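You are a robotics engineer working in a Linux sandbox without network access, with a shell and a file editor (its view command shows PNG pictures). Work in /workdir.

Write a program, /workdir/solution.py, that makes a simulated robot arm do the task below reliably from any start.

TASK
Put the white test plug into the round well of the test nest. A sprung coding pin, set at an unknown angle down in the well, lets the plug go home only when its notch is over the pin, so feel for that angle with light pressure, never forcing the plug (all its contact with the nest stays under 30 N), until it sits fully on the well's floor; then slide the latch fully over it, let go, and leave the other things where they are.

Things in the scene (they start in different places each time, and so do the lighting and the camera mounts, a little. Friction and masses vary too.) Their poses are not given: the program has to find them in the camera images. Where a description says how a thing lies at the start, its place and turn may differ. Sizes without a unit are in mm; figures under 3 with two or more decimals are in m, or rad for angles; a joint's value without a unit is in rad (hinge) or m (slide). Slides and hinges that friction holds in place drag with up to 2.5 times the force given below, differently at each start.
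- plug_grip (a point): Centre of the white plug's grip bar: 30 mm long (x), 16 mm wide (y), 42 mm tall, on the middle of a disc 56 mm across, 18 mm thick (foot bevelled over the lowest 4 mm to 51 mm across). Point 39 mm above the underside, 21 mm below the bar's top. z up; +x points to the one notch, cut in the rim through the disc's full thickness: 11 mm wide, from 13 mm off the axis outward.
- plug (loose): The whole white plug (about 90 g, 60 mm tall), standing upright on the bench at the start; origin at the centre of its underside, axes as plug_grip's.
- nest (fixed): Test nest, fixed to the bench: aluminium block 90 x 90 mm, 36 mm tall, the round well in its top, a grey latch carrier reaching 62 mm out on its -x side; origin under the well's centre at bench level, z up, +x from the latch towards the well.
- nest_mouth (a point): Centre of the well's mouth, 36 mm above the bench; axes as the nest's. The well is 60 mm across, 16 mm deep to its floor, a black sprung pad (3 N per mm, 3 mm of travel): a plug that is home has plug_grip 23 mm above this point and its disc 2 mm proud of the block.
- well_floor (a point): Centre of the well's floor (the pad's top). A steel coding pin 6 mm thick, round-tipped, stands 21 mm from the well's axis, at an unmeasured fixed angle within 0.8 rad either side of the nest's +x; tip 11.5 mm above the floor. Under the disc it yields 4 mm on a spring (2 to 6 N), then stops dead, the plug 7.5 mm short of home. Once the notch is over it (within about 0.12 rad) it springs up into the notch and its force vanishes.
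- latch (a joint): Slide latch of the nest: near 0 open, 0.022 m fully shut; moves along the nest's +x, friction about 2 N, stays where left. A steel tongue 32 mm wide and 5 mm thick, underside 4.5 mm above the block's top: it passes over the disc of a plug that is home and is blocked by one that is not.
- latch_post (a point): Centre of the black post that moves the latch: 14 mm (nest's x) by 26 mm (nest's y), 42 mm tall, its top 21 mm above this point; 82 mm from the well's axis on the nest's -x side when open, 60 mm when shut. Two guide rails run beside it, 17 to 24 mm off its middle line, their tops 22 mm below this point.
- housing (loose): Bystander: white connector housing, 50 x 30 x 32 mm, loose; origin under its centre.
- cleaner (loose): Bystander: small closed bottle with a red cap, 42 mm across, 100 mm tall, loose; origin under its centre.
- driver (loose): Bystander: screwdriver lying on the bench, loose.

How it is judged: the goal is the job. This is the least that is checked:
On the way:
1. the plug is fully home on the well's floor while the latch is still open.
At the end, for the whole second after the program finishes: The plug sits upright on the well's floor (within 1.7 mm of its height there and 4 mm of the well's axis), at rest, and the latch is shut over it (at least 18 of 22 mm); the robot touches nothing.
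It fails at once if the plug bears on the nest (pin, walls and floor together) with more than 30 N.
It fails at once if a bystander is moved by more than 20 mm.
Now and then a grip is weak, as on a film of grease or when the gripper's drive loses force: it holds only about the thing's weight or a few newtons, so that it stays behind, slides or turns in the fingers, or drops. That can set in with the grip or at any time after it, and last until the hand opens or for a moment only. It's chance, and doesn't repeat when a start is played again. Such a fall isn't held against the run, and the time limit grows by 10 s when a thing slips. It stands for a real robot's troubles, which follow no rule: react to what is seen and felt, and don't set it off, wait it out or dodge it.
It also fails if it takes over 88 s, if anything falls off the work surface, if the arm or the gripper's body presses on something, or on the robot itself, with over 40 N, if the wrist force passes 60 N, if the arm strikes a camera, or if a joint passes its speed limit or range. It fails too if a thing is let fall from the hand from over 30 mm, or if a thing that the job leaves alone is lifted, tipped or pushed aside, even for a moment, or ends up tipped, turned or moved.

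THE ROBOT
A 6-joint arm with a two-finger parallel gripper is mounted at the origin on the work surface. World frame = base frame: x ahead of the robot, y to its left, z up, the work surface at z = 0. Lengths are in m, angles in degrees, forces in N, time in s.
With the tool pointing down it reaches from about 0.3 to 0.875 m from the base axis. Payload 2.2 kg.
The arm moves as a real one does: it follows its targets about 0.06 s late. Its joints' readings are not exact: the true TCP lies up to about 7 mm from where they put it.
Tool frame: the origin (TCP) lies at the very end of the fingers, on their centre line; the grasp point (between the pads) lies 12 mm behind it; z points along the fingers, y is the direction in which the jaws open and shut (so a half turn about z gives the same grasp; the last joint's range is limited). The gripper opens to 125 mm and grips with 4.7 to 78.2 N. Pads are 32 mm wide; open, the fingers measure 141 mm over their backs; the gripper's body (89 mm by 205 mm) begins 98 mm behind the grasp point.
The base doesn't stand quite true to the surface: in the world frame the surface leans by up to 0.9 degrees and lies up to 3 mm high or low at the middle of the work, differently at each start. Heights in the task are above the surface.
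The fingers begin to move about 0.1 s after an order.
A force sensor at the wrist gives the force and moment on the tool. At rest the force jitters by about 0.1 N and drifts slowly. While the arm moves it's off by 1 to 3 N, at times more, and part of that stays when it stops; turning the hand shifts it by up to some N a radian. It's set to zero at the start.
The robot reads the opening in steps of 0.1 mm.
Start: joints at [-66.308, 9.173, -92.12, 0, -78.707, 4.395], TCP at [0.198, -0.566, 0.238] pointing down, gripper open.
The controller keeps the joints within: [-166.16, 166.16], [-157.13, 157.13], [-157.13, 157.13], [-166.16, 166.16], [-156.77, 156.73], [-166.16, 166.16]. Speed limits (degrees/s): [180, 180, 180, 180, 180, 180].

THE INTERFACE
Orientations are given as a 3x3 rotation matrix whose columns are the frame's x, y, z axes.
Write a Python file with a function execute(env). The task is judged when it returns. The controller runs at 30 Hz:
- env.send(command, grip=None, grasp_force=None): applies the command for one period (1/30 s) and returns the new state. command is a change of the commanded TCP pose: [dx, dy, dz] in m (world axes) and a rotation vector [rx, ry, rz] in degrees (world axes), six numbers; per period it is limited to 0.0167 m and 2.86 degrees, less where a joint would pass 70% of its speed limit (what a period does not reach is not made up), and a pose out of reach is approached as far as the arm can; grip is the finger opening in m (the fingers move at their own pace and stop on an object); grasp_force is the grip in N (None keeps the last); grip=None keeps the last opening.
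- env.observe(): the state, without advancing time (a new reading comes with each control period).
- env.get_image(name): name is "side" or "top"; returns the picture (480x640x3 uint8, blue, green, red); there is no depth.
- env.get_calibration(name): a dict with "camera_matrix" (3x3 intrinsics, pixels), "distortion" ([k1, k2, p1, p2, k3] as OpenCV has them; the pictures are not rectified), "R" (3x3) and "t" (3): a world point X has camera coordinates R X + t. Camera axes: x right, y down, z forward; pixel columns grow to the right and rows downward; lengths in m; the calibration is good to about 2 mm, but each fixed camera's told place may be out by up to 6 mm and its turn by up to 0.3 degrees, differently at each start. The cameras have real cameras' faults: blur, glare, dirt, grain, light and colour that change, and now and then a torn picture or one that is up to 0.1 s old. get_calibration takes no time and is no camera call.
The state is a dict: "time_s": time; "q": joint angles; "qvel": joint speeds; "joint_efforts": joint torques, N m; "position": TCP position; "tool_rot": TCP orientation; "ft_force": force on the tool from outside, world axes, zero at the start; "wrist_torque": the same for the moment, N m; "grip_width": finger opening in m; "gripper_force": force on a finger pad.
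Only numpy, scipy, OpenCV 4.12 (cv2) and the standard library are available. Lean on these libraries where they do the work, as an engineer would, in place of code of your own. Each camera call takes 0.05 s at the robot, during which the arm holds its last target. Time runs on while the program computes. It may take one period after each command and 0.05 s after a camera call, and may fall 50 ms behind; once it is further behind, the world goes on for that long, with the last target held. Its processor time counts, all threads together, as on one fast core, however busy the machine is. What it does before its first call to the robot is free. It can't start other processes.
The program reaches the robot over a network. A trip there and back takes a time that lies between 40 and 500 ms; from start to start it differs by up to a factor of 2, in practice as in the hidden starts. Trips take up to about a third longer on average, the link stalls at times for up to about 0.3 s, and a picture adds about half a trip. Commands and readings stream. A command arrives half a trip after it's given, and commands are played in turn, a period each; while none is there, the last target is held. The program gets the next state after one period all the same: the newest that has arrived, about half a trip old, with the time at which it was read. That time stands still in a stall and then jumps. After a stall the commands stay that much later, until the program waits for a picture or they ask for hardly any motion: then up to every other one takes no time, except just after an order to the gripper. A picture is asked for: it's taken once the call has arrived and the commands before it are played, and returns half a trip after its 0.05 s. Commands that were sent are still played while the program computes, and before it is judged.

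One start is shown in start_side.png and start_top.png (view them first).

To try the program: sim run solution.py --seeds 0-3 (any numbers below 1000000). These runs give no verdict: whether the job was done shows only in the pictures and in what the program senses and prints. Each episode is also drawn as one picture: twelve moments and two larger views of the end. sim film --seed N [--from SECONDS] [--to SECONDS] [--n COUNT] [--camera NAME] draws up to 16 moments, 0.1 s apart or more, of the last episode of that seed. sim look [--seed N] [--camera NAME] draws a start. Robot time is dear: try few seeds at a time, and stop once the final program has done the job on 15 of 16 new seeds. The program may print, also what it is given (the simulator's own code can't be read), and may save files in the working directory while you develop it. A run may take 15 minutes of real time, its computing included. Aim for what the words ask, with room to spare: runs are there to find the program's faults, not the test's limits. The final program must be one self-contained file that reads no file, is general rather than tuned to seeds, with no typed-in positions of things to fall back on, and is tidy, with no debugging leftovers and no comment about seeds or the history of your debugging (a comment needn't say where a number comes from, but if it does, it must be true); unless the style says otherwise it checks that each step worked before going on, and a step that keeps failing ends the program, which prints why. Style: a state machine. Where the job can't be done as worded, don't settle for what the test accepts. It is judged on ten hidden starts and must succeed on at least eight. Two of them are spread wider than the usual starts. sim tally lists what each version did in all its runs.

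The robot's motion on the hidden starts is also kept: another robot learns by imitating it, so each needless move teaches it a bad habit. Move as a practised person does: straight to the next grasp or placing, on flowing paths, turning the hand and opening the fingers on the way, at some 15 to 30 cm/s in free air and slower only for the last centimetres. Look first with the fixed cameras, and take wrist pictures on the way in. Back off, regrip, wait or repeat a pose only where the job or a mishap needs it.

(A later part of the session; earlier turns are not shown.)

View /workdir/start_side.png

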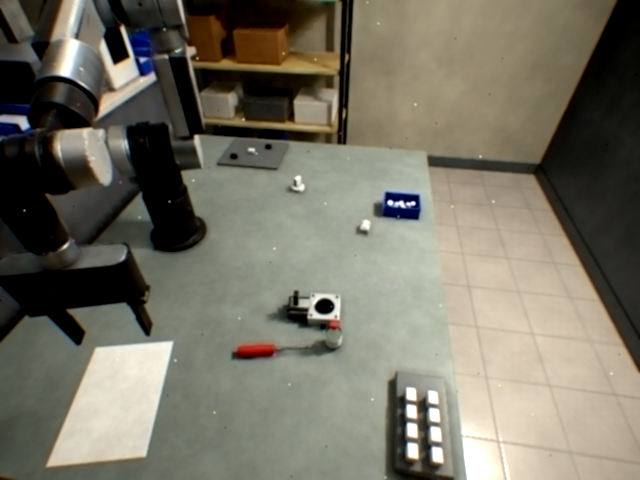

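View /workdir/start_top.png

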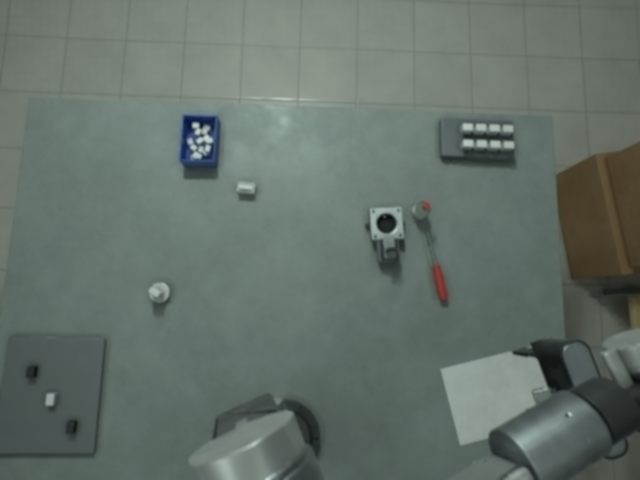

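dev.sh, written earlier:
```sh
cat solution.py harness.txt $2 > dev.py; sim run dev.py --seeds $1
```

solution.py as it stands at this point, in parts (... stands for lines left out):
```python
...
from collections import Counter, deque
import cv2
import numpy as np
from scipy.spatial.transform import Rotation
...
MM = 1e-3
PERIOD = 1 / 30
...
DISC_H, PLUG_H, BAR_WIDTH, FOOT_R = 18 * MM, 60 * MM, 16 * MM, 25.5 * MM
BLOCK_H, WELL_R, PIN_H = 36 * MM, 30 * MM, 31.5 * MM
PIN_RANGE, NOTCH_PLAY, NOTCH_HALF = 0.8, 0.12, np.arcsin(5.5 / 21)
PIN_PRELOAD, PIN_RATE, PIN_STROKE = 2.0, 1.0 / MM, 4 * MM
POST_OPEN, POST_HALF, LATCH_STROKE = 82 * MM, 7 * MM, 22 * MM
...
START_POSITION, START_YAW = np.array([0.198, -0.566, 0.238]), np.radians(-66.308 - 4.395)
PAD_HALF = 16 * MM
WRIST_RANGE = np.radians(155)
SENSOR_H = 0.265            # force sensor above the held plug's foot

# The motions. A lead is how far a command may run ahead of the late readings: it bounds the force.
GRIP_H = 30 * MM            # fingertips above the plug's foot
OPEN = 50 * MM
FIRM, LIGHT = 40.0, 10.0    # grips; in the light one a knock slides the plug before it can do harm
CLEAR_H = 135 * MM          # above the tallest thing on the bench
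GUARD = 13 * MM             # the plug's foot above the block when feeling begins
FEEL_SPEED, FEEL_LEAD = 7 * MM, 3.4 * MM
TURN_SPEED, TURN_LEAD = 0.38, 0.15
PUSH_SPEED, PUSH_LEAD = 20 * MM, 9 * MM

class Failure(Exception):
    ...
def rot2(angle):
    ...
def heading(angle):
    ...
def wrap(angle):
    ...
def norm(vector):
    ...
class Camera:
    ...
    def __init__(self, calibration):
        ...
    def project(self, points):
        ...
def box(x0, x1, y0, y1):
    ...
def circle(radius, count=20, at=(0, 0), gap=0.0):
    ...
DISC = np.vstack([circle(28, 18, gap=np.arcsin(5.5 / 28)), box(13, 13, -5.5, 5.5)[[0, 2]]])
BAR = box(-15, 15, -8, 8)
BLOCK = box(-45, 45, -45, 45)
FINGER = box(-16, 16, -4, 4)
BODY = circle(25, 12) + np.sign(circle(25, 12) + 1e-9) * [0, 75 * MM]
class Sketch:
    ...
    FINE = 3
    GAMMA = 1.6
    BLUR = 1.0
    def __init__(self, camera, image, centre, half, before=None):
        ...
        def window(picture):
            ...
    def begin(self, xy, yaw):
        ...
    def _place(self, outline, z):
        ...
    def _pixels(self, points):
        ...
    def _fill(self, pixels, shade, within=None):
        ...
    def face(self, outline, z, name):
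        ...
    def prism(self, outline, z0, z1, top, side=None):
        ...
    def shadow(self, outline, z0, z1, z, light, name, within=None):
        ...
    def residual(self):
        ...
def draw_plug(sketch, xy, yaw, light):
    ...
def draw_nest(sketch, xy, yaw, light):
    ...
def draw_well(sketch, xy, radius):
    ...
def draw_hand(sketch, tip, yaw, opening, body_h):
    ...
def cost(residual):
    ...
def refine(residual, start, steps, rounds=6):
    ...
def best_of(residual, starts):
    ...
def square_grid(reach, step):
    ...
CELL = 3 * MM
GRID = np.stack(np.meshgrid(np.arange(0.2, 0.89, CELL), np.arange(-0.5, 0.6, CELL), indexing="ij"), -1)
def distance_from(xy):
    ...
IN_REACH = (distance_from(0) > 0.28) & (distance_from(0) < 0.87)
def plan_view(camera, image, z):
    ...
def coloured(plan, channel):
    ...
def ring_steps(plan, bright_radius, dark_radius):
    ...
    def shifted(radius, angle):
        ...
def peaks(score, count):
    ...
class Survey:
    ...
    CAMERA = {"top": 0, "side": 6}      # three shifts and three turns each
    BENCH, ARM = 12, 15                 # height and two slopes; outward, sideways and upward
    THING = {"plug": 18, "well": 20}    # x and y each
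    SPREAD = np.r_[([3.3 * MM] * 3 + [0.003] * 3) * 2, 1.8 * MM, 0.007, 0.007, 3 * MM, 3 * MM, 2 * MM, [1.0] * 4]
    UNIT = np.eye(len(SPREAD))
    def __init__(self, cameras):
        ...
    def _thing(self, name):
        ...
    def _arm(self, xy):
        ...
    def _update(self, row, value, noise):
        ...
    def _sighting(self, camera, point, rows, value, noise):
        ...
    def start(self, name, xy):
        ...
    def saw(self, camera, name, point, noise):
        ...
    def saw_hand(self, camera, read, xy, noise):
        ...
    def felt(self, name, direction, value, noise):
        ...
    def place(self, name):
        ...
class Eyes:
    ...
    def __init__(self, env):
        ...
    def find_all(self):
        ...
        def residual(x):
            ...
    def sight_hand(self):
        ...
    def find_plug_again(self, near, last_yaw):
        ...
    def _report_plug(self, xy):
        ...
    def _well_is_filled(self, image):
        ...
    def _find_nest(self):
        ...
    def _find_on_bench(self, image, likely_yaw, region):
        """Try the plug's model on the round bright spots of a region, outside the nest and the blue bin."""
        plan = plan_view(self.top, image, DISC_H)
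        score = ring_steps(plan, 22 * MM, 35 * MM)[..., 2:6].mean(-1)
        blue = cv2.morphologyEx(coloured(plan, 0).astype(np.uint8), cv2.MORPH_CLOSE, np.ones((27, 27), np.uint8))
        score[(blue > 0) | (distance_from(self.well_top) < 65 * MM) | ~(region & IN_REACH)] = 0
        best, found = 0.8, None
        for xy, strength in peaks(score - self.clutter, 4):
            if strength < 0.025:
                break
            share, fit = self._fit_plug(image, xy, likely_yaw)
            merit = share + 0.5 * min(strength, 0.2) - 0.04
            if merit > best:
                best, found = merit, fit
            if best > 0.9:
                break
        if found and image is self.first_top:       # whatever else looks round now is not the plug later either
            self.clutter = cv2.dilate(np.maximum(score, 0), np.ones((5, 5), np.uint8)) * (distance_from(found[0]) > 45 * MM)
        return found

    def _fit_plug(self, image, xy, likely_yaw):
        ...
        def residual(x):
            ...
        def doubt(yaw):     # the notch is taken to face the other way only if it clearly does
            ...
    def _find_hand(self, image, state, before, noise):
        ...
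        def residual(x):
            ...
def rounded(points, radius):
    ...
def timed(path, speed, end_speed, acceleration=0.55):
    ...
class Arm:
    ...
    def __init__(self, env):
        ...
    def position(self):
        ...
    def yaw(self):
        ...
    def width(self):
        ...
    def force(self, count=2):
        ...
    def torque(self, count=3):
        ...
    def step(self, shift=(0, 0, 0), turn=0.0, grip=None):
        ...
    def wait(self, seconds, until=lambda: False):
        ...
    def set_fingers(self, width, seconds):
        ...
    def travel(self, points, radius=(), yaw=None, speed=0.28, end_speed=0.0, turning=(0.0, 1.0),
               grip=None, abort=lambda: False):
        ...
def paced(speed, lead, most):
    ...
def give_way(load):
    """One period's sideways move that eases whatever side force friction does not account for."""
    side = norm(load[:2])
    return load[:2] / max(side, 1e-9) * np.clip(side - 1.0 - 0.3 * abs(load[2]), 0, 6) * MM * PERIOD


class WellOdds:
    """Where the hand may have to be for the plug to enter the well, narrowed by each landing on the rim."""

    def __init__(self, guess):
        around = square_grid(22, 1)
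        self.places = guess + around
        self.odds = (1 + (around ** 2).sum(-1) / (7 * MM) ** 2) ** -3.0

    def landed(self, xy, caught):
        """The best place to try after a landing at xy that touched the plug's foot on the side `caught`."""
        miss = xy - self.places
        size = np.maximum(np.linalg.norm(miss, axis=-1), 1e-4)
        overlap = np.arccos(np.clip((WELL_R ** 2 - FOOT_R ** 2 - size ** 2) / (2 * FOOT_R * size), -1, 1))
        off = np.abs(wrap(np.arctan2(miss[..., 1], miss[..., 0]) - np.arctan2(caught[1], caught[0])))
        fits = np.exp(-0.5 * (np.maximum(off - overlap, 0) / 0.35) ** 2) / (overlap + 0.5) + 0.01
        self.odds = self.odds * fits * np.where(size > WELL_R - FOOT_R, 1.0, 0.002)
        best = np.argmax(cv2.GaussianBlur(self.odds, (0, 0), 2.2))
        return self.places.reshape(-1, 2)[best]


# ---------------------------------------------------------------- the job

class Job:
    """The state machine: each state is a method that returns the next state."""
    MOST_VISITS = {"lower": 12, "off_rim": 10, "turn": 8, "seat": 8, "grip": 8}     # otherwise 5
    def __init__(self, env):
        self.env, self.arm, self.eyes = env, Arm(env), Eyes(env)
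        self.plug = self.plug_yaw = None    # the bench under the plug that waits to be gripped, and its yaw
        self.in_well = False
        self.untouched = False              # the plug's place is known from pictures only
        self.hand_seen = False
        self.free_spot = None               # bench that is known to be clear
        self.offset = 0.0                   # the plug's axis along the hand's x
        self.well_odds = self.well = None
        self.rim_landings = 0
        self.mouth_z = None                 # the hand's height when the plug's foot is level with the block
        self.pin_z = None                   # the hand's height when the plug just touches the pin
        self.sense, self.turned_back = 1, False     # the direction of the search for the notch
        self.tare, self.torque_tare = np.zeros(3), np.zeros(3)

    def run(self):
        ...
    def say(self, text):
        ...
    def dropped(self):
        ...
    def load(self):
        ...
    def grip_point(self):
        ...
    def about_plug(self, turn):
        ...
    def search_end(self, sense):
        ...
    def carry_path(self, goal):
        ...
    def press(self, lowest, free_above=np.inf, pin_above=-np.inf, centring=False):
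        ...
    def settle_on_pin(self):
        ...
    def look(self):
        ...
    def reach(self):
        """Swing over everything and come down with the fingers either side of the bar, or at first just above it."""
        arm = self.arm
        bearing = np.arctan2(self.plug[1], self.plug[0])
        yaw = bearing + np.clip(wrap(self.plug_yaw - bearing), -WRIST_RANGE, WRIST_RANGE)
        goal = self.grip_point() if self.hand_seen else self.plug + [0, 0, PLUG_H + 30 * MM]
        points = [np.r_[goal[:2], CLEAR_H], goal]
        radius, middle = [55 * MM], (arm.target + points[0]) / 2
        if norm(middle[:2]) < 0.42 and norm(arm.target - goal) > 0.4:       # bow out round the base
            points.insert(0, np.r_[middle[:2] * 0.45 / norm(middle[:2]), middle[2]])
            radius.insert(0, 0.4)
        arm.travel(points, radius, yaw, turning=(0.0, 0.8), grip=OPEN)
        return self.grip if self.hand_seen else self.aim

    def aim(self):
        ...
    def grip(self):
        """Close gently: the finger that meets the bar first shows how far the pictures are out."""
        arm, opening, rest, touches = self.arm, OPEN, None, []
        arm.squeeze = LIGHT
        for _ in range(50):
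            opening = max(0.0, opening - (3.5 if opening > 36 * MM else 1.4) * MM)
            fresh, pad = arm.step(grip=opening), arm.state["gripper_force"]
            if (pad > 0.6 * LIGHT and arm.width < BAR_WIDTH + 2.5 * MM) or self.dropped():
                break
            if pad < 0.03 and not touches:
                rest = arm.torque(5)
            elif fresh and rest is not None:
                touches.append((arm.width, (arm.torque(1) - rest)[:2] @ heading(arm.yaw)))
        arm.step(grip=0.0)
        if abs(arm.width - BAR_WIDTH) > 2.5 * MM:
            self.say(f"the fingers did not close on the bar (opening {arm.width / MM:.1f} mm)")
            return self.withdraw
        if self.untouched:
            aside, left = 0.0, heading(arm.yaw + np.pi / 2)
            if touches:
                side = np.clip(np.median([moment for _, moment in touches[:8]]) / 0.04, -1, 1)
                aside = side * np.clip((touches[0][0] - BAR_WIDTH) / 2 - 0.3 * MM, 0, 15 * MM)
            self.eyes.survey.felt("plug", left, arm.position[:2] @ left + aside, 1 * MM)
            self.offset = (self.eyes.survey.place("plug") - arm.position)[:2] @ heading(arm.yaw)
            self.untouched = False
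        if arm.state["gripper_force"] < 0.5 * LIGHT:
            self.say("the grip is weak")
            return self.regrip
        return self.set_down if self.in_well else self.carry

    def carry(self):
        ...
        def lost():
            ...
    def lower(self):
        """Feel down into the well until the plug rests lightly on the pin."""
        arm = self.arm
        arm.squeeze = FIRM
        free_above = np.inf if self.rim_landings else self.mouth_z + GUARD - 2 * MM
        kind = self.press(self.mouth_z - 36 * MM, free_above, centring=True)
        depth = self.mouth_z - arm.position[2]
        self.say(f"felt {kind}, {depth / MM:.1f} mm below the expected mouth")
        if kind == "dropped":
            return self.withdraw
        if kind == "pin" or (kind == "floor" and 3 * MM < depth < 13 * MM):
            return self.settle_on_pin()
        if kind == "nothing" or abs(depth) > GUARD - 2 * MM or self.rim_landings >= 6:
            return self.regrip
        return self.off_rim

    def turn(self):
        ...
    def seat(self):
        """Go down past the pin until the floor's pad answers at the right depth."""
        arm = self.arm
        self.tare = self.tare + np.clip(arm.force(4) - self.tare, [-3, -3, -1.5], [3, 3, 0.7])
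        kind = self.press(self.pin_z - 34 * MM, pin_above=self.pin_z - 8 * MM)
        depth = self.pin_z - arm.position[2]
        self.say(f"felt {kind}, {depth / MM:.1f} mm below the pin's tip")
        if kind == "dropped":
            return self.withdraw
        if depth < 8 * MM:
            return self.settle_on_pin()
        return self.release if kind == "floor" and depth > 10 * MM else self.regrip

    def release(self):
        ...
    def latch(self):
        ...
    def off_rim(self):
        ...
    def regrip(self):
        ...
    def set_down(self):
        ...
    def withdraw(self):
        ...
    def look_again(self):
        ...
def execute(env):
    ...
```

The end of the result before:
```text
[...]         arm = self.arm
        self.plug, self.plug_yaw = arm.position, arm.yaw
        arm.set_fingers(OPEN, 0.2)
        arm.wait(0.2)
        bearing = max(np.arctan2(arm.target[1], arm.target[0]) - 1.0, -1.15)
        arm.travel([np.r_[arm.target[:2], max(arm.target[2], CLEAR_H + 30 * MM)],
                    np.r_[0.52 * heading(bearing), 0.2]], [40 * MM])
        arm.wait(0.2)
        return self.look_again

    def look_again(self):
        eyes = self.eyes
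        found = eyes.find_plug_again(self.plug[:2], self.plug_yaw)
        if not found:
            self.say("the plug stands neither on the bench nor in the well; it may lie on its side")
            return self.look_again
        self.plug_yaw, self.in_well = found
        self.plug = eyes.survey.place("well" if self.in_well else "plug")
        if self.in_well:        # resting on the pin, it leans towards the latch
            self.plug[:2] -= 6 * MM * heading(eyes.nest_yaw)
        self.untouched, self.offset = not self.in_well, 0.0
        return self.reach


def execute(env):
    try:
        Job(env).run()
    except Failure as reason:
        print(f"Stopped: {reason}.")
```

```bash
cd /workdir; python - <<'E'
exec(open('ed.py').read())
rep('''        arm.squeeze = LIGHT
        for _ in range(50):''','''        arm.squeeze = LIGHT
        widest = BAR_WIDTH + (8 * MM if self.in_well else 2.5 * MM)     # on the pin the plug leans
        for _ in range(50):''')
rep("arm.width < BAR_WIDTH + 2.5 * MM) or","arm.width < widest) or")
rep("if abs(arm.width - BAR_WIDTH) > 2.5 * MM:","if self.dropped() or arm.width > widest:")
rep("turning=(0.0, 0.8), grip=OPEN)","turning=(0.0, 0.8), grip=WIDE if self.in_well else OPEN)")
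rep("OPEN = 50 * MM\nFIRM, LIGHT = 40.0, 10.0    # grips; in the light one a knock slides the plug before it can do harm",
    "OPEN, WIDE = 50 * MM, 64 * MM\nFIRM, LIGHT = 40.0, 10.0    # grips: for feeling, and for carrying, where a knock should slide the plug")
rep('''        self.say(f"felt {kind}, {depth / MM:.1f} mm below the expected mouth")
        if kind == "dropped":
            return self.withdraw
''','''        if kind == "dropped":
            return self.withdraw
        self.say(f"contact: {kind}, {depth / MM:.1f} mm below the expected mouth")
''')
rep('''        self.say(f"felt {kind}, {depth / MM:.1f} mm below the pin's tip")
        if kind == "dropped":
            return self.withdraw
''','''        if kind == "dropped":
            return self.withdraw
        self.say(f"contact: {kind}, {depth / MM:.1f} mm below the pin's tip")
''')
rep("self.env, self.arm, self.eyes = env, Arm(env), Eyes(env)","self.arm, self.eyes = Arm(env), Eyes(env)")
rep('''{"lower": 12, "off_rim": 10, "turn": 8, "seat": 8, "grip": 8}     # otherwise 5''','''{"lower": 12, "off_rim": 10, "turn": 8, "seat": 8, "grip": 8}      # any other: 5''')
rep('''        if found and image is self.first_top:       # whatever else looks round now is not the plug later either
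            self.clutter = cv2.dilate(np.maximum(score, 0), np.ones((5, 5), np.uint8)) * (distance_from(found[0]) > 45 * MM)
''','''        if found and image is self.first_top:       # whatever else looks round now is not the plug later either
            others = distance_from(found[0]) > 45 * MM
            self.clutter = cv2.dilate(np.maximum(score, 0), np.ones((5, 5), np.uint8)) * others
''')
save()
E
awk 'length>120{print FILENAME": "FNR": "length}' solution.py; sh dev.sh 106 iH.txt; sed -n '1,/^class Job/p' solution.py
```

```text
seed 106: ran (45.34 s, 0.41 s of it while the program computed)
  peaks (forces smoothed over 0.04 s; joint_speed as a share of its limit): {'wrist_N': 18.76, 'joint_speed': 0.4}
    [look 0.0] [reach 0.0] [aim 4.5] [grip 5.9] [carry 6.9] [lower 9.3] <<inject>>
    [withdraw 11.5] [look_again 14.5] [reach 14.5] [grip 17.1] [set_down 18.0] [regrip 22.4] [grip 23.2] [carry 24.2] [lower 26.6]  31.3 s  contact: pin, 8.1 mm below the expected mouth
    [turn 31.3]  36.2 s  the notch is at 0.80 rad
    [seat 36.4]  38.4 s  contact: floor, 13.2 mm below the pin's tip
    [release 38.4] [latch 40.6]  42.9 s  the latch slid 21.6 mm and stopped -1.4 mm past its expected end
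     43.8 s  done: the plug is home and the latch is shut
    offset 0.0 well err [1.1 4.6]
"""Seat the coded test plug in its nest by feel, then shut the latch.

States: look -> reach -> aim -> grip -> carry -> lower -> turn -> seat -> release -> latch.
Mishaps lead through off_rim, regrip, set_down, withdraw or look_again and back into that chain.
Lengths are in m, angles in rad, forces in N.
"""
from collections import Counter, deque

import cv2
import numpy as np
from scipy.spatial.transform import Rotation

cv2.setNumThreads(1)

MM = 1e-3
PERIOD = 1 / 30

# The things, as the task gives them.
DISC_H, PLUG_H, BAR_WIDTH, FOOT_R = 18 * MM, 60 * MM, 16 * MM, 25.5 * MM
BLOCK_H, WELL_R, PIN_H = 36 * MM, 30 * MM, 31.5 * MM
PIN_RANGE, NOTCH_PLAY, NOTCH_HALF = 0.8, 0.12, np.arcsin(5.5 / 21)
PIN_PRELOAD, PIN_RATE, PIN_STROKE = 2.0, 1.0 / MM, 4 * MM
POST_OPEN, POST_HALF, LATCH_STROKE = 82 * MM, 7 * MM, 22 * MM

# The robot.
START_POSITION, START_YAW = np.array([0.198, -0.566, 0.238]), np.radians(-66.308 - 4.395)
PAD_HALF = 16 * MM
WRIST_RANGE = np.radians(155)
SENSOR_H = 0.265            # force sensor above the held plug's foot

# The motions. A lead is how far a command may run ahead of the late readings: it bounds the force.
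GRIP_H = 30 * MM            # fingertips above the plug's foot
OPEN, WIDE = 50 * MM, 64 * MM
FIRM, LIGHT = 40.0, 10.0    # grips: for feeling, and for carrying, where a knock should slide the plug
CLEAR_H = 135 * MM          # above the tallest thing on the bench
GUARD = 13 * MM             # the plug's foot above the block when feeling begins
FEEL_SPEED, FEEL_LEAD = 7 * MM, 3.4 * MM
TURN_SPEED, TURN_LEAD = 0.38, 0.15
PUSH_SPEED, PUSH_LEAD = 20 * MM, 9 * MM


class Failure(Exception):
    """The job cannot go on; the text says why."""


def rot2(angle):
    return np.array([[np.cos(angle), -np.sin(angle)], [np.sin(angle), np.cos(angle)]])


def heading(angle):
    return np.array([np.cos(angle), np.sin(angle)])


def wrap(angle):
    return (angle + np.pi) % (2 * np.pi) - np.pi


def norm(vector):
    return float(np.linalg.norm(vector))


# ---------------------------------------------------------------- seeing

class Camera:
    """A fixed camera with radial distortion."""

    def __init__(self, calibration):
        self.matrix, self.distortion, self.R, self.t = (
            np.array(calibration[key], float) for key in ("camera_matrix", "distortion", "R", "t"))
        self.centre = -self.R.T @ self.t

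    def project(self, points):
        local = np.asarray(points) @ self.R.T + self.t
        flat = local[..., :2] / local[..., 2:]
        r2 = (flat * flat).sum(-1, keepdims=True)
        k1, k2, _, _, k3 = self.distortion
        return flat * (1 + r2 * (k1 + r2 * (k2 + r2 * k3))) * self.matrix.diagonal()[:2] + self.matrix[:2, 2]


def box(x0, x1, y0, y1):
    """Outline of a rectangle given in mm."""
    return np.array([[x0, y0], [x1, y0], [x1, y1], [x0, y1]], float) * MM


def circle(radius, count=20, at=(0, 0), gap=0.0):
    """Outline of a circle given in mm, left open by the angle `gap` either side of +x."""
    angles = np.linspace(gap, 2 * np.pi - gap, count, endpoint=gap > 0)
    return (heading(angles).T * radius + at) * MM


DISC = np.vstack([circle(28, 18, gap=np.arcsin(5.5 / 28)), box(13, 13, -5.5, 5.5)[[0, 2]]])
BAR = box(-15, 15, -8, 8)
BLOCK = box(-45, 45, -45, 45)
FINGER = box(-16, 16, -4, 4)
BODY = circle(25, 12) + np.sign(circle(25, 12) + 1e-9) * [0, 75 * MM]


class Sketch:
    """A window of a picture, to be compared with a painted model.

    Each kind of face is a layer whose brightness is fitted, so only shapes have to be known.
    `before` is an earlier picture that shows what lies behind the model.
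    """
    FINE = 3
    GAMMA = 1.6
    BLUR = 1.0

    def __init__(self, camera, image, centre, half, before=None):
        self.camera, self.size = camera, 2 * half + 1
        middle = np.round(camera.project(centre))
        self.corner = middle - half

        def window(picture):
            grey = cv2.cvtColor(picture, cv2.COLOR_BGR2GRAY)
            return (cv2.getRectSubPix(grey, (self.size,) * 2, tuple(middle)).ravel() + 20.0) / 275

        self.level = window(image)
        self.clipped = self.level > 0.96
        self.weight = 275 / self.GAMMA * self.level ** (1 - self.GAMMA)
        u, v = (a.ravel() for a in np.meshgrid(*[np.linspace(-1, 1, self.size)] * 2))
        self.ground = np.c_[np.ones_like(u), u, v, u * u, u * v, v * v]
        if before is not None:
            self.ground = np.c_[self.ground[:, :3], self.ground * window(before)[:, None] ** self.GAMMA]
        self.begin((0, 0), 0)

    def begin(self, xy, yaw):
        self.labels = np.zeros((self.size * self.FINE,) * 2, np.uint8)
        self.shades = [{}]
        self.xy, self.axes = np.asarray(xy), rot2(yaw)

    def _place(self, outline, z):
        return np.c_[outline @ self.axes.T + self.xy, np.full(len(outline), z)]

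    def _pixels(self, points):
        uv = (self.camera.project(points) - self.corner + 0.5) * self.FINE - 0.5
        return np.round(uv * 16).astype(np.int32)

    def _fill(self, pixels, shade, within=None):
        self.shades.append(shade)
        label = len(self.shades) - 1
        if within is None:
            cv2.fillPoly(self.labels, [pixels], label, shift=4)
        else:
            mask = cv2.fillPoly(np.zeros_like(self.labels), [pixels], 1, shift=4)
            self.labels[(mask > 0) & (self.labels == within)] = label
        return label

    def face(self, outline, z, name):
        self._fill(self._pixels(self._place(outline, z)), {name: 1})

    def prism(self, outline, z0, z1, top, side=None):
        """Paint an upright prism; its sides are shaded by their direction if they have a name."""
        base = self._place(outline, z0)
        low, high = self._pixels(base), self._pixels(self._place(outline, z1))
        after = np.roll(np.arange(len(base)), -1)
        edge = base[after, :2] - base[:, :2]
        normal = edge[:, ::-1] * [1, -1] / np.linalg.norm(edge, axis=1, keepdims=True)
        sight = self.camera.centre[:2] - base[:, :2] - edge / 2
        quads = np.stack([low, low[after], high[after], high], 1)
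        order = np.argsort(-(sight * sight).sum(1))
        for i in order[(sight * normal).sum(1)[order] > 0]:
            shade = {side: 1, side + " x": normal[i, 0], side + " y": normal[i, 1]} if side else {top: 1}
            self._fill(quads[i], shade)
        return self._fill(high, {top: 1})

    def shadow(self, outline, z0, z1, z, light, name, within=None):
        """Paint a prism's shadow at height z; `light` is the shadow's run per unit of height."""
        base, run = self._place(outline, z), np.r_[light, 0]
        ends = np.vstack([base + run * (z0 - z), base + run * (z1 - z)])
        self._fill(cv2.convexHull(self._pixels(ends)), {name: 1}, within)

    def residual(self):
        """Grey levels that the painted model leaves unexplained."""
        column = {name: i for i, name in enumerate(sorted(set().union(*self.shades)))}
        table = np.zeros((len(self.shades), len(column) + 1), np.float32)
        table[0, -1] = 1
        for row, shade in zip(table, self.shades):
            for name, value in shade.items():
                row[column[name]] = value
        layers = cv2.resize(table.take(self.labels, axis=0), (self.size,) * 2, interpolation=cv2.INTER_AREA)
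        layers = cv2.GaussianBlur(layers, (0, 0), self.BLUR).reshape(self.size ** 2, -1)
        basis = np.hstack([layers[:, :-1], layers[:, -1:] * self.ground]) * self.weight[:, None]
        target = self.level ** self.GAMMA * self.weight
        used = np.ones(len(target), bool)
        for _ in range(3 if self.clipped.any() else 1):
            rows = basis[used]
            gains = np.linalg.solve(rows.T @ rows + 50 * np.eye(rows.shape[1]), rows.T @ target[used])
            error = target - basis @ gains
            used = ~self.clipped | (error > 0)      # a clipped pixel may be brighter than it shows
        return error * used


def draw_plug(sketch, xy, yaw, light):
    sketch.begin(xy, yaw)
    sketch.shadow(DISC, 0, DISC_H, 0, light, "shadow")
    sketch.shadow(BAR, DISC_H, PLUG_H, 0, light, "shadow")
    disc = sketch.prism(DISC, 2 * MM, DISC_H, "disc", "side")
    sketch.shadow(BAR, DISC_H, PLUG_H, DISC_H, light, "shaded disc", disc)
    sketch.prism(BAR, DISC_H, PLUG_H, "bar", "side")
    return sketch.residual()


def draw_nest(sketch, xy, yaw, light):
    sketch.begin(xy, yaw)
    carrier = box(-107, -45, -30, 30)
    sketch.shadow(BLOCK, 0, BLOCK_H, 0, light, "shadow")
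    sketch.shadow(carrier, 0, 40 * MM, 0, light, "shadow")
    sketch.prism(carrier, 0, 38 * MM, "carrier", "carrier side")
    sketch.prism(BLOCK, 0, BLOCK_H, "block", "block side")
    sketch.face(circle(29), BLOCK_H, "well")
    for side in (-1, 1):
        sketch.face(circle(3, 6, (36, 36 * side)), BLOCK_H, "screw")
        sketch.face(circle(3, 6, (-36, 36 * side)), BLOCK_H, "screw")
        sketch.face(box(-105, -45, 20.5 * side - 3.5, 20.5 * side + 3.5), 44 * MM, "rail")
    sketch.face(box(-100, -40, -16, 16), 45.5 * MM, "tongue")
    sketch.prism(box(-89, -75, -13, 13), 45.5 * MM, 87.5 * MM, "post")
    return sketch.residual()


def draw_well(sketch, xy, radius):
    """The well's mouth alone, with a free radius: glare makes it look smaller."""
    sketch.begin(xy, 0)
    sketch.face(circle(radius / MM), BLOCK_H, "well")
    rim = np.hypot(*np.meshgrid(*[np.linspace(-1, 1, sketch.size)] * 2)).ravel()
    return sketch.residual() * (rim < 1)


def draw_hand(sketch, tip, yaw, opening, body_h):
    """The open fingers, and the gripper's body from `body_h` above their tips."""
    sketch.begin(tip[:2], yaw)
    for side in (-1, 1):
        sketch.prism(FINGER + [0, side * (opening / 2 + 4 * MM)], tip[2], tip[2] + 0.13, "finger")
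    sketch.prism(BODY, tip[2] + body_h, tip[2] + 0.22, "body")
    return sketch.residual()


def cost(residual):
    return float(residual @ residual)


def refine(residual, start, steps, rounds=6):
    """Gauss-Newton with difference steps wide enough to bridge a painted model's graininess."""
    x, steps = np.array(start, float), np.array(steps, float)
    error = residual(x)
    for _ in range(rounds):
        slope = np.stack([(residual(x + d) - residual(x - d)) / 2 for d in np.diag(steps)], 1)
        move = np.clip(-np.linalg.lstsq(slope, error, rcond=0.02)[0], -4, 4)
        trial, scale = min(((residual(x + k * move * steps), k) for k in (1.0, 2.0, 0.4)), key=lambda t: cost(t[0]))
        if cost(trial) >= cost(error):
            break
        x, error = x + scale * move * steps, trial
        if np.abs(scale * move).max() < 0.2:
            break
    return x, cost(error)


def best_of(residual, starts):
    return min(starts, key=lambda x: cost(residual(x)))


def square_grid(reach, step):
    line = np.arange(-reach, reach + 1, step) * MM
    return np.stack(np.meshgrid(line, line), -1)


CELL = 3 * MM
GRID = np.stack(np.meshgrid(np.arange(0.2, 0.89, CELL), np.arange(-0.5, 0.6, CELL), indexing="ij"), -1)


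def distance_from(xy):
    return np.linalg.norm(GRID - xy, axis=-1)


IN_REACH = (distance_from(0) > 0.28) & (distance_from(0) < 0.87)


def plan_view(camera, image, z):
    """The picture as a map of the plane at height z, over GRID."""
    uv = camera.project(np.dstack([GRID, np.full(GRID.shape[:2], z)])).astype(np.float32)
    return cv2.remap(image, uv, None, cv2.INTER_LINEAR, borderMode=cv2.BORDER_REPLICATE).astype(np.float32)


def coloured(plan, channel):
    """Where one of blue, green and red stands out, compared with the bench's own colour."""
    shares = (plan + 10) / (np.median(plan[::4, ::4], axis=(0, 1)) + 10)
    return shares[..., channel] > 1.15 * np.delete(shares, channel, -1).max(-1)


def ring_steps(plan, bright_radius, dark_radius):
    """Per cell, the sorted contrasts between two circles around it, in twelve directions."""
    rows, columns, margin = *plan.shape[:2], 14
    log = np.pad(cv2.GaussianBlur(np.log(plan.mean(-1) + 15), (0, 0), 0.8), margin, mode="edge")

    def shifted(radius, angle):
        i, j = margin + np.round(radius / CELL * heading(angle)).astype(int)
        return log[i:i + rows, j:j + columns]

    angles = np.arange(12) * np.pi / 6
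    return np.sort(np.dstack([shifted(bright_radius, a) - shifted(dark_radius, a) for a in angles]), -1)


def peaks(score, count):
    """Places and heights of the highest separate peaks of a map."""
    found = []
    for _ in range(count):
        cell = np.unravel_index(np.argmax(score), score.shape)
        found.append((GRID[cell], score[cell]))
        score = np.where(distance_from(GRID[cell]) < 40 * MM, -np.inf, score)
    return found


class Survey:
    """Kalman estimate of the plug's and the well's places and of the small errors of cameras, bench and arm."""
    CAMERA = {"top": 0, "side": 6}      # three shifts and three turns each
    BENCH, ARM = 12, 15                 # height and two slopes; outward, sideways and upward
    THING = {"plug": 18, "well": 20}    # x and y each
    SPREAD = np.r_[([3.3 * MM] * 3 + [0.003] * 3) * 2, 1.8 * MM, 0.007, 0.007, 3 * MM, 3 * MM, 2 * MM, [1.0] * 4]
    UNIT = np.eye(len(SPREAD))

    def __init__(self, cameras):
        self.cameras = cameras
        self.mean, self.covariance = np.zeros(len(self.SPREAD)), np.diag(self.SPREAD ** 2)
        self.mean[self.ARM] = 3 * MM        # this arm stands further out than it reads, on average
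        self.near = {}

    def _thing(self, name):
        """Rows that give a thing's true x and y and the bench's height there."""
        i, (x, y) = self.THING[name], self.near[name]
        return np.vstack([self.UNIT[i:i + 2], [1, x - 0.55, y] @ self.UNIT[self.BENCH:self.BENCH + 3]])

    def _arm(self, xy):
        """Rows that give the hand's true place less its reading."""
        rows = self.UNIT[self.ARM:self.ARM + 3]
        return np.vstack([rot2(np.arctan2(xy[1], xy[0])) @ rows[:2], rows[2]])

    def _update(self, row, value, noise):
        surprise, variance = value - row @ self.mean, row @ self.covariance @ row + noise ** 2
        variance *= max(1.0, surprise ** 2 / variance / 6) ** 2       # an outlier counts for little
        gain = self.covariance @ row / variance
        self.mean = self.mean + gain * surprise
< truncated lines 350-358 >
...n zip((heading(along + np.pi / 2), heading(along)), noise):
            self._update(direction @ rows, direction @ value, spread)

    def start(self, name, xy):
        """Forget where a thing was; it is now somewhere near xy."""
        place = slice(self.THING[name], self.THING[name] + 2)
        self.near[name] = self.mean[place] = xy
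        self.covariance[place, :] = self.covariance[:, place] = 0
        self.covariance[place, place] = np.eye(2)

    def saw(self, camera, name, point, noise):
        self._sighting(camera, point, self._thing(name), point[:2], noise)

    def saw_hand(self, camera, read, xy, noise):
        self._sighting(camera, read, self._arm(read), xy - read[:2], noise)

    def felt(self, name, direction, value, noise):
        self._update(direction @ (self._thing(name) - self._arm(self.near[name]))[:2], value, noise)

    def place(self, name):
        """The point of the bench under a thing, as the arm's readings have it."""
        return (self._thing(name) - self._arm(self.near[name])) @ self.mean


class Eyes:
    """Finds the nest, the plug and the hand with the two fixed cameras, and tells the survey."""

    def __init__(self, env):
        self.env = env
        self.top, self.side = (Camera(env.get_calibration(name)) for name in ("top", "side"))
        self.survey = self.first_top = self.first_side = None
        self.well_top = self.well_side = self.nest_yaw = self.light = self.tall = None
        self.clutter = 0.0

    def find_all(self):
        """Place the nest, the plug and the hand; the plug's yaw, or None if something is missing."""
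        self.first_top, self.first_side = self.env.get_image("top"), self.env.get_image("side")
        self.survey = Survey({"top": self.top, "side": self.side})
        hand = self.env.observe()
        found = self._find_nest() and self._find_on_bench(self.first_top, self.nest_yaw, IN_REACH)
        if not found:
            return None
        xy, yaw, light = found
        self._report_plug(xy)

        xy = xy + self.well_side - self.well_top
        sketch = Sketch(self.side, self.first_side, np.r_[xy, 28 * MM], 13)

        def residual(x):
            return draw_plug(sketch, x, yaw, light)

        xy, _ = refine(residual, best_of(residual, xy + square_grid(6, 3).reshape(-1, 2) * [1, 2]), [MM, 1.5 * MM])
        self.survey.saw("side", "plug", np.r_[xy, 28 * MM], (1.5 * MM, 3.5 * MM))
        self._find_hand(self.first_side, hand, None, 2.5 * MM)
        return yaw

    def sight_hand(self):
        """Look where the open hand really is."""
        image = self.env.get_image("side")
        self._find_hand(image, self.env.observe(), self.first_side, 1 * MM)

    def find_plug_again(self, near, last_yaw):
        """The yaw of a plug that stands near the given place, and whether it is in the well; or None."""
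        image = self.env.get_image("top")
        found = self._find_on_bench(image, last_yaw, distance_from(near) < 0.22)
        if found:
            self._report_plug(found[0])
            return found[1], False
        return (last_yaw, True) if self._well_is_filled(image) else None

    def _report_plug(self, xy):
        self.survey.start("plug", xy)
        self.survey.saw("top", "plug", np.r_[xy, DISC_H], (0.8 * MM, 0.8 * MM))

    def _well_is_filled(self, image):
        """True if hardly any of the well's dark floor shows: a plug on its side leaves part of it bare."""
        radius = distance_from(self.well_top)
        floor, block = radius < 24 * MM, np.abs(radius - 38 * MM) < 4 * MM
        plans = (plan_view(self.top, picture, BLOCK_H).mean(-1) for picture in (self.first_top, image))
        before, now = (plan[floor] / np.median(plan[block]) for plan in plans)
        return np.mean(now < 0.75 * np.median(before) + 0.25) < 0.1

    def _find_nest(self):
        top, side = self.first_top, self.first_side
        from_top, from_side = (ring_steps(plan_view(camera, image, BLOCK_H), 38 * MM, 20 * MM)[..., :4].mean(-1)
                               for camera, image in ((self.top, top), (self.side, side)))
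        both = np.maximum(from_top, 0) * (0.2 + cv2.dilate(np.maximum(from_side, 0), np.ones((15, 15), np.uint8)))
        (xy, strength), = peaks(both, 1)
        if strength < 0.05:
            return False

        sketch = Sketch(self.top, top, np.r_[xy, BLOCK_H], 44)
        yaw = best_of(lambda a: draw_nest(sketch, xy, a, (0, 0)), np.arange(-12, 12) * np.pi / 12)
        sketch = Sketch(self.top, top, np.r_[xy - 28 * MM * heading(yaw), BLOCK_H], 33)
        light = best_of(lambda run: draw_nest(sketch, xy, yaw, run), 0.6 * heading(np.arange(8) * np.pi / 4).T)
        fit, _ = refine(lambda x: draw_nest(sketch, x[:2], x[2], x[3:]), [*xy, yaw, *light],
                        [MM, MM, 0.02, 0.08, 0.08], 5)
        self.well_top, self.nest_yaw, self.light = fit[:2], fit[2], fit[3:]

        (xy, strength), = peaks(np.where(distance_from(self.well_top) < 30 * MM, from_side, -np.inf), 1)
        sketch = Sketch(self.side, side, np.r_[xy, BLOCK_H], 11)
        fit, _ = refine(lambda x: draw_well(sketch, x[:2], x[2]), [*xy, 28 * MM], [MM] * 3)
        self.well_side = fit[:2]

        self.survey.start("well", self.well_top)
        self.survey.saw("top", "well", np.r_[self.well_top, BLOCK_H], (0.8 * MM, 0.8 * MM))
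        doubt = 1 if strength > 0.35 else 8     # a faint well is partly hidden
        self.survey.saw("side", "well", np.r_[self.well_side, BLOCK_H], (doubt * MM, doubt * 1.5 * MM))
        post = self.well_top - POST_OPEN * heading(self.nest_yaw)
        self.tall = np.vstack([post, GRID[coloured(plan_view(self.top, top, 0.1), 2)]])     # the bottle's cap is red
        return True

    def _find_on_bench(self, image, likely_yaw, region):
        """Try the plug's model on the round bright spots of a region, outside the nest and the blue bin."""
        plan = plan_view(self.top, image, DISC_H)
        score = ring_steps(plan, 22 * MM, 35 * MM)[..., 2:6].mean(-1)
        blue = cv2.morphologyEx(coloured(plan, 0).astype(np.uint8), cv2.MORPH_CLOSE, np.ones((27, 27), np.uint8))
        score[(blue > 0) | (distance_from(self.well_top) < 65 * MM) | ~(region & IN_REACH)] = 0
        best, found = 0.8, None
        for xy, strength in peaks(score - self.clutter, 4):
            if strength < 0.025:
                break
            share, fit = self._fit_plug(image, xy, likely_yaw)
            merit = share + 0.5 * min(strength, 0.2) - 0.04
            if merit > best:
                best, found = merit, fit
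            if best > 0.9:
                break
        if found and image is self.first_top:       # whatever else looks round now is not the plug later either
            others = distance_from(found[0]) > 45 * MM
            self.clutter = cv2.dilate(np.maximum(score, 0), np.ones((5, 5), np.uint8)) * others
        return found

    def _fit_plug(self, image, xy, likely_yaw):
        """The share of the window that the plug's model explains; and its place, yaw and light."""
        sketch = Sketch(self.top, image, np.r_[xy, 25 * MM], 16)

        def residual(x):
            return draw_plug(sketch, x[:2], x[2], x[3:])

        def doubt(yaw):     # the notch is taken to face the other way only if it clearly does
            return 1.5 if abs(wrap(yaw - likely_yaw)) > np.pi / 2 else 1.0

        bare = cost(sketch.residual())
        x = np.r_[xy, likely_yaw, self.light]
        for _ in range(2):
            x[2] = min(np.arange(-12, 12) * np.pi / 12, key=lambda a: cost(residual([*x[:2], a, *x[3:]])) * doubt(a))
            x, left = refine(residual, x, [MM, MM, 0.08, 0.08, 0.08], 4)
        return 1 - left / bare, (x[:2], wrap(x[2]), x[3:])

    def _find_hand(self, image, state, before, noise):
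        """Fit the dark hand's outline. Glare shortens the fingers, so only their sideways place is trusted."""
        axes, opening, up = np.asarray(state["tool_rot"]), state["grip_width"], 35 * MM
        read, yaw = state["position"] - up * axes[:, 2], np.arctan2(axes[1, 0], axes[0, 0])
        ends = self.side.project(read + np.outer([-1, 1], axes[:, 1]) * (opening / 2 + 8 * MM))
        scale = self.side.matrix[0, 0] / norm(read - self.side.centre)
        sketch = Sketch(self.side, image, read, int(norm(ends[1] - ends[0]) / 2 + 40 * MM * scale), before)

        def residual(x):
            return draw_hand(sketch, np.r_[x[:2], read[2] - up], yaw, opening, x[2])

        starts = [np.r_[read[:2] + shift, 0.12] for shift in square_grid(12, 6).reshape(-1, 2)]
        fit, _ = refine(residual, best_of(residual, starts), [MM, 1.5 * MM, 2 * MM])
        self.survey.saw_hand("side", read, fit[:2], (noise, 30 * MM))


# ---------------------------------------------------------------- moving

def rounded(points, radius):
    """Dense points along a polyline whose corners are cut by parabolas."""
    points = np.array(points, float)
    t = np.linspace(0, 1, 40)[:, None]
    pieces, last = [], points[0]
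    for i in range(1, len(points) - 1):
        corner, ends = points[i], []
        for j in (i - 1, i + 1):
            leg = points[j] - corner
            share = 1.0 if j in (0, len(points) - 1) else 0.5
            ends.append(corner + leg * min(share, radius[i - 1] / max(norm(leg), 1e-9)))
        pieces += [last + (ends[0] - last) * t, (1 - t) ** 2 * ends[0] + 2 * t * (1 - t) * corner + t ** 2 * ends[1]]
        last = ends[1]
    path = np.vstack(pieces + [last + (points[-1] - last) * t])
    return path[np.r_[True, np.linalg.norm(np.diff(path, axis=0), axis=1) > 1e-7]]


def timed(path, speed, end_speed, acceleration=0.55):
    """Times at the points of a path, for a motion that eases in, out and round its bends."""
    legs = np.diff(path, axis=0)
    length = np.linalg.norm(legs, axis=1)
    bend = np.linalg.norm(np.diff(legs / length[:, None], axis=0), axis=1) / (length[1:] + length[:-1]) * 2
    limit = np.r_[0, np.minimum(speed, np.sqrt(1.5 * acceleration / np.maximum(bend, 1e-6))), end_speed]
    for i in range(len(length)):
        limit[i + 1] = min(limit[i + 1], np.sqrt(limit[i] ** 2 + 2 * acceleration * length[i]))
    for i in reversed(range(len(length))):
        limit[i] = min(limit[i], np.sqrt(limit[i + 1] ** 2 + 2 * acceleration * length[i]))
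    return np.r_[0, np.cumsum(2 * length / (limit[1:] + limit[:-1]))]


class Arm:
    """The hand, pointing down: its commanded place and yaw, and the newest readings."""

    def __init__(self, env):
        self.env, self.state = env, env.observe()
        self.target, self.target_yaw = START_POSITION.copy(), START_YAW
        self.squeeze = LIGHT
        self.forces = deque([self.state["ft_force"]], maxlen=30)
        self.torques = deque([self.state["wrist_torque"]], maxlen=30)

    @property
    def position(self):
        return np.array(self.state["position"])

    @property
    def yaw(self):
        x_axis = np.asarray(self.state["tool_rot"])[:, 0]
        return self.target_yaw + wrap(np.arctan2(x_axis[1], x_axis[0]) - self.target_yaw)

    @property
    def width(self):
        return self.state["grip_width"]

    def force(self, count=2):
        return np.mean(list(self.forces)[-count:], axis=0)

    def torque(self, count=3):
        return np.mean(list(self.torques)[-count:], axis=0)

    def step(self, shift=(0, 0, 0), turn=0.0, grip=None):
        """Play one period; True if it brought a new reading."""
        last = self.state["time_s"]
        self.state = self.env.send([*shift, 0, 0, np.degrees(turn)], grip, self.squeeze)
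        self.target, self.target_yaw = self.target + shift, self.target_yaw + turn
        fresh = self.state["time_s"] > last
        if fresh:
            self.forces.append(self.state["ft_force"])
            self.torques.append(self.state["wrist_torque"])
        return fresh

    def wait(self, seconds, until=lambda: False):
        for _ in range(round(seconds / PERIOD)):
            if until():
                return True
            self.step()
        return until()

    def set_fingers(self, width, seconds):
        for opening in np.linspace(self.width, width, round(seconds / PERIOD) + 1)[1:]:
            self.step(grip=opening)

    def travel(self, points, radius=(), yaw=None, speed=0.28, end_speed=0.0, turning=(0.0, 1.0),
               grip=None, abort=lambda: False):
        """Flow through the points; False if aborted.

        The hand turns during the part `turning` of the time, and the fingers are set as that begins.
        """
        path = rounded([self.target, *points], radius)
        if len(path) < 3:
            return True
        times = timed(path, speed, end_speed)
        first_yaw = self.target_yaw
        turn = 0.0 if yaw is None else yaw - first_yaw
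        span = turning[1] - turning[0]
        count = int(np.ceil(max(times[-1], 1.5 * abs(turn) / 1.4 / span) / PERIOD))
        shift = np.zeros(3)
        for share in np.arange(1, count + 1) / count:
            if abort():
                for fade in np.linspace(0.85, 0, 7):
                    self.step(shift * fade)
                return False
            shift = np.array([np.interp(share * times[-1], times, axis) for axis in path.T]) - self.target
            u = np.clip((share - turning[0]) / span, 0, 1)
            self.step(shift, first_yaw + turn * u * u * (3 - 2 * u) - self.target_yaw, grip if u > 0 else None)
        return True


def paced(speed, lead, most):
    """One period's advance, cut to a creep once the command is `most` ahead of the readings."""
    return (speed if lead < most else 0.15 * speed) * PERIOD


def give_way(load):
    """One period's sideways move that eases whatever side force friction does not account for."""
    side = norm(load[:2])
    return load[:2] / max(side, 1e-9) * np.clip(side - 1.0 - 0.3 * abs(load[2]), 0, 6) * MM * PERIOD


class WellOdds:
    """Where the hand may have to be for the plug to enter the well, narrowed by each landing on the rim."""

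    def __init__(self, guess):
        around = square_grid(22, 1)
        self.places = guess + around
        self.odds = (1 + (around ** 2).sum(-1) / (7 * MM) ** 2) ** -3.0

    def landed(self, xy, caught):
        """The best place to try after a landing at xy that touched the plug's foot on the side `caught`."""
        miss = xy - self.places
        size = np.maximum(np.linalg.norm(miss, axis=-1), 1e-4)
        overlap = np.arccos(np.clip((WELL_R ** 2 - FOOT_R ** 2 - size ** 2) / (2 * FOOT_R * size), -1, 1))
        off = np.abs(wrap(np.arctan2(miss[..., 1], miss[..., 0]) - np.arctan2(caught[1], caught[0])))
        fits = np.exp(-0.5 * (np.maximum(off - overlap, 0) / 0.35) ** 2) / (overlap + 0.5) + 0.01
        self.odds = self.odds * fits * np.where(size > WELL_R - FOOT_R, 1.0, 0.002)
        best = np.argmax(cv2.GaussianBlur(self.odds, (0, 0), 2.2))
        return self.places.reshape(-1, 2)[best]


# ---------------------------------------------------------------- the job

class Job:
```

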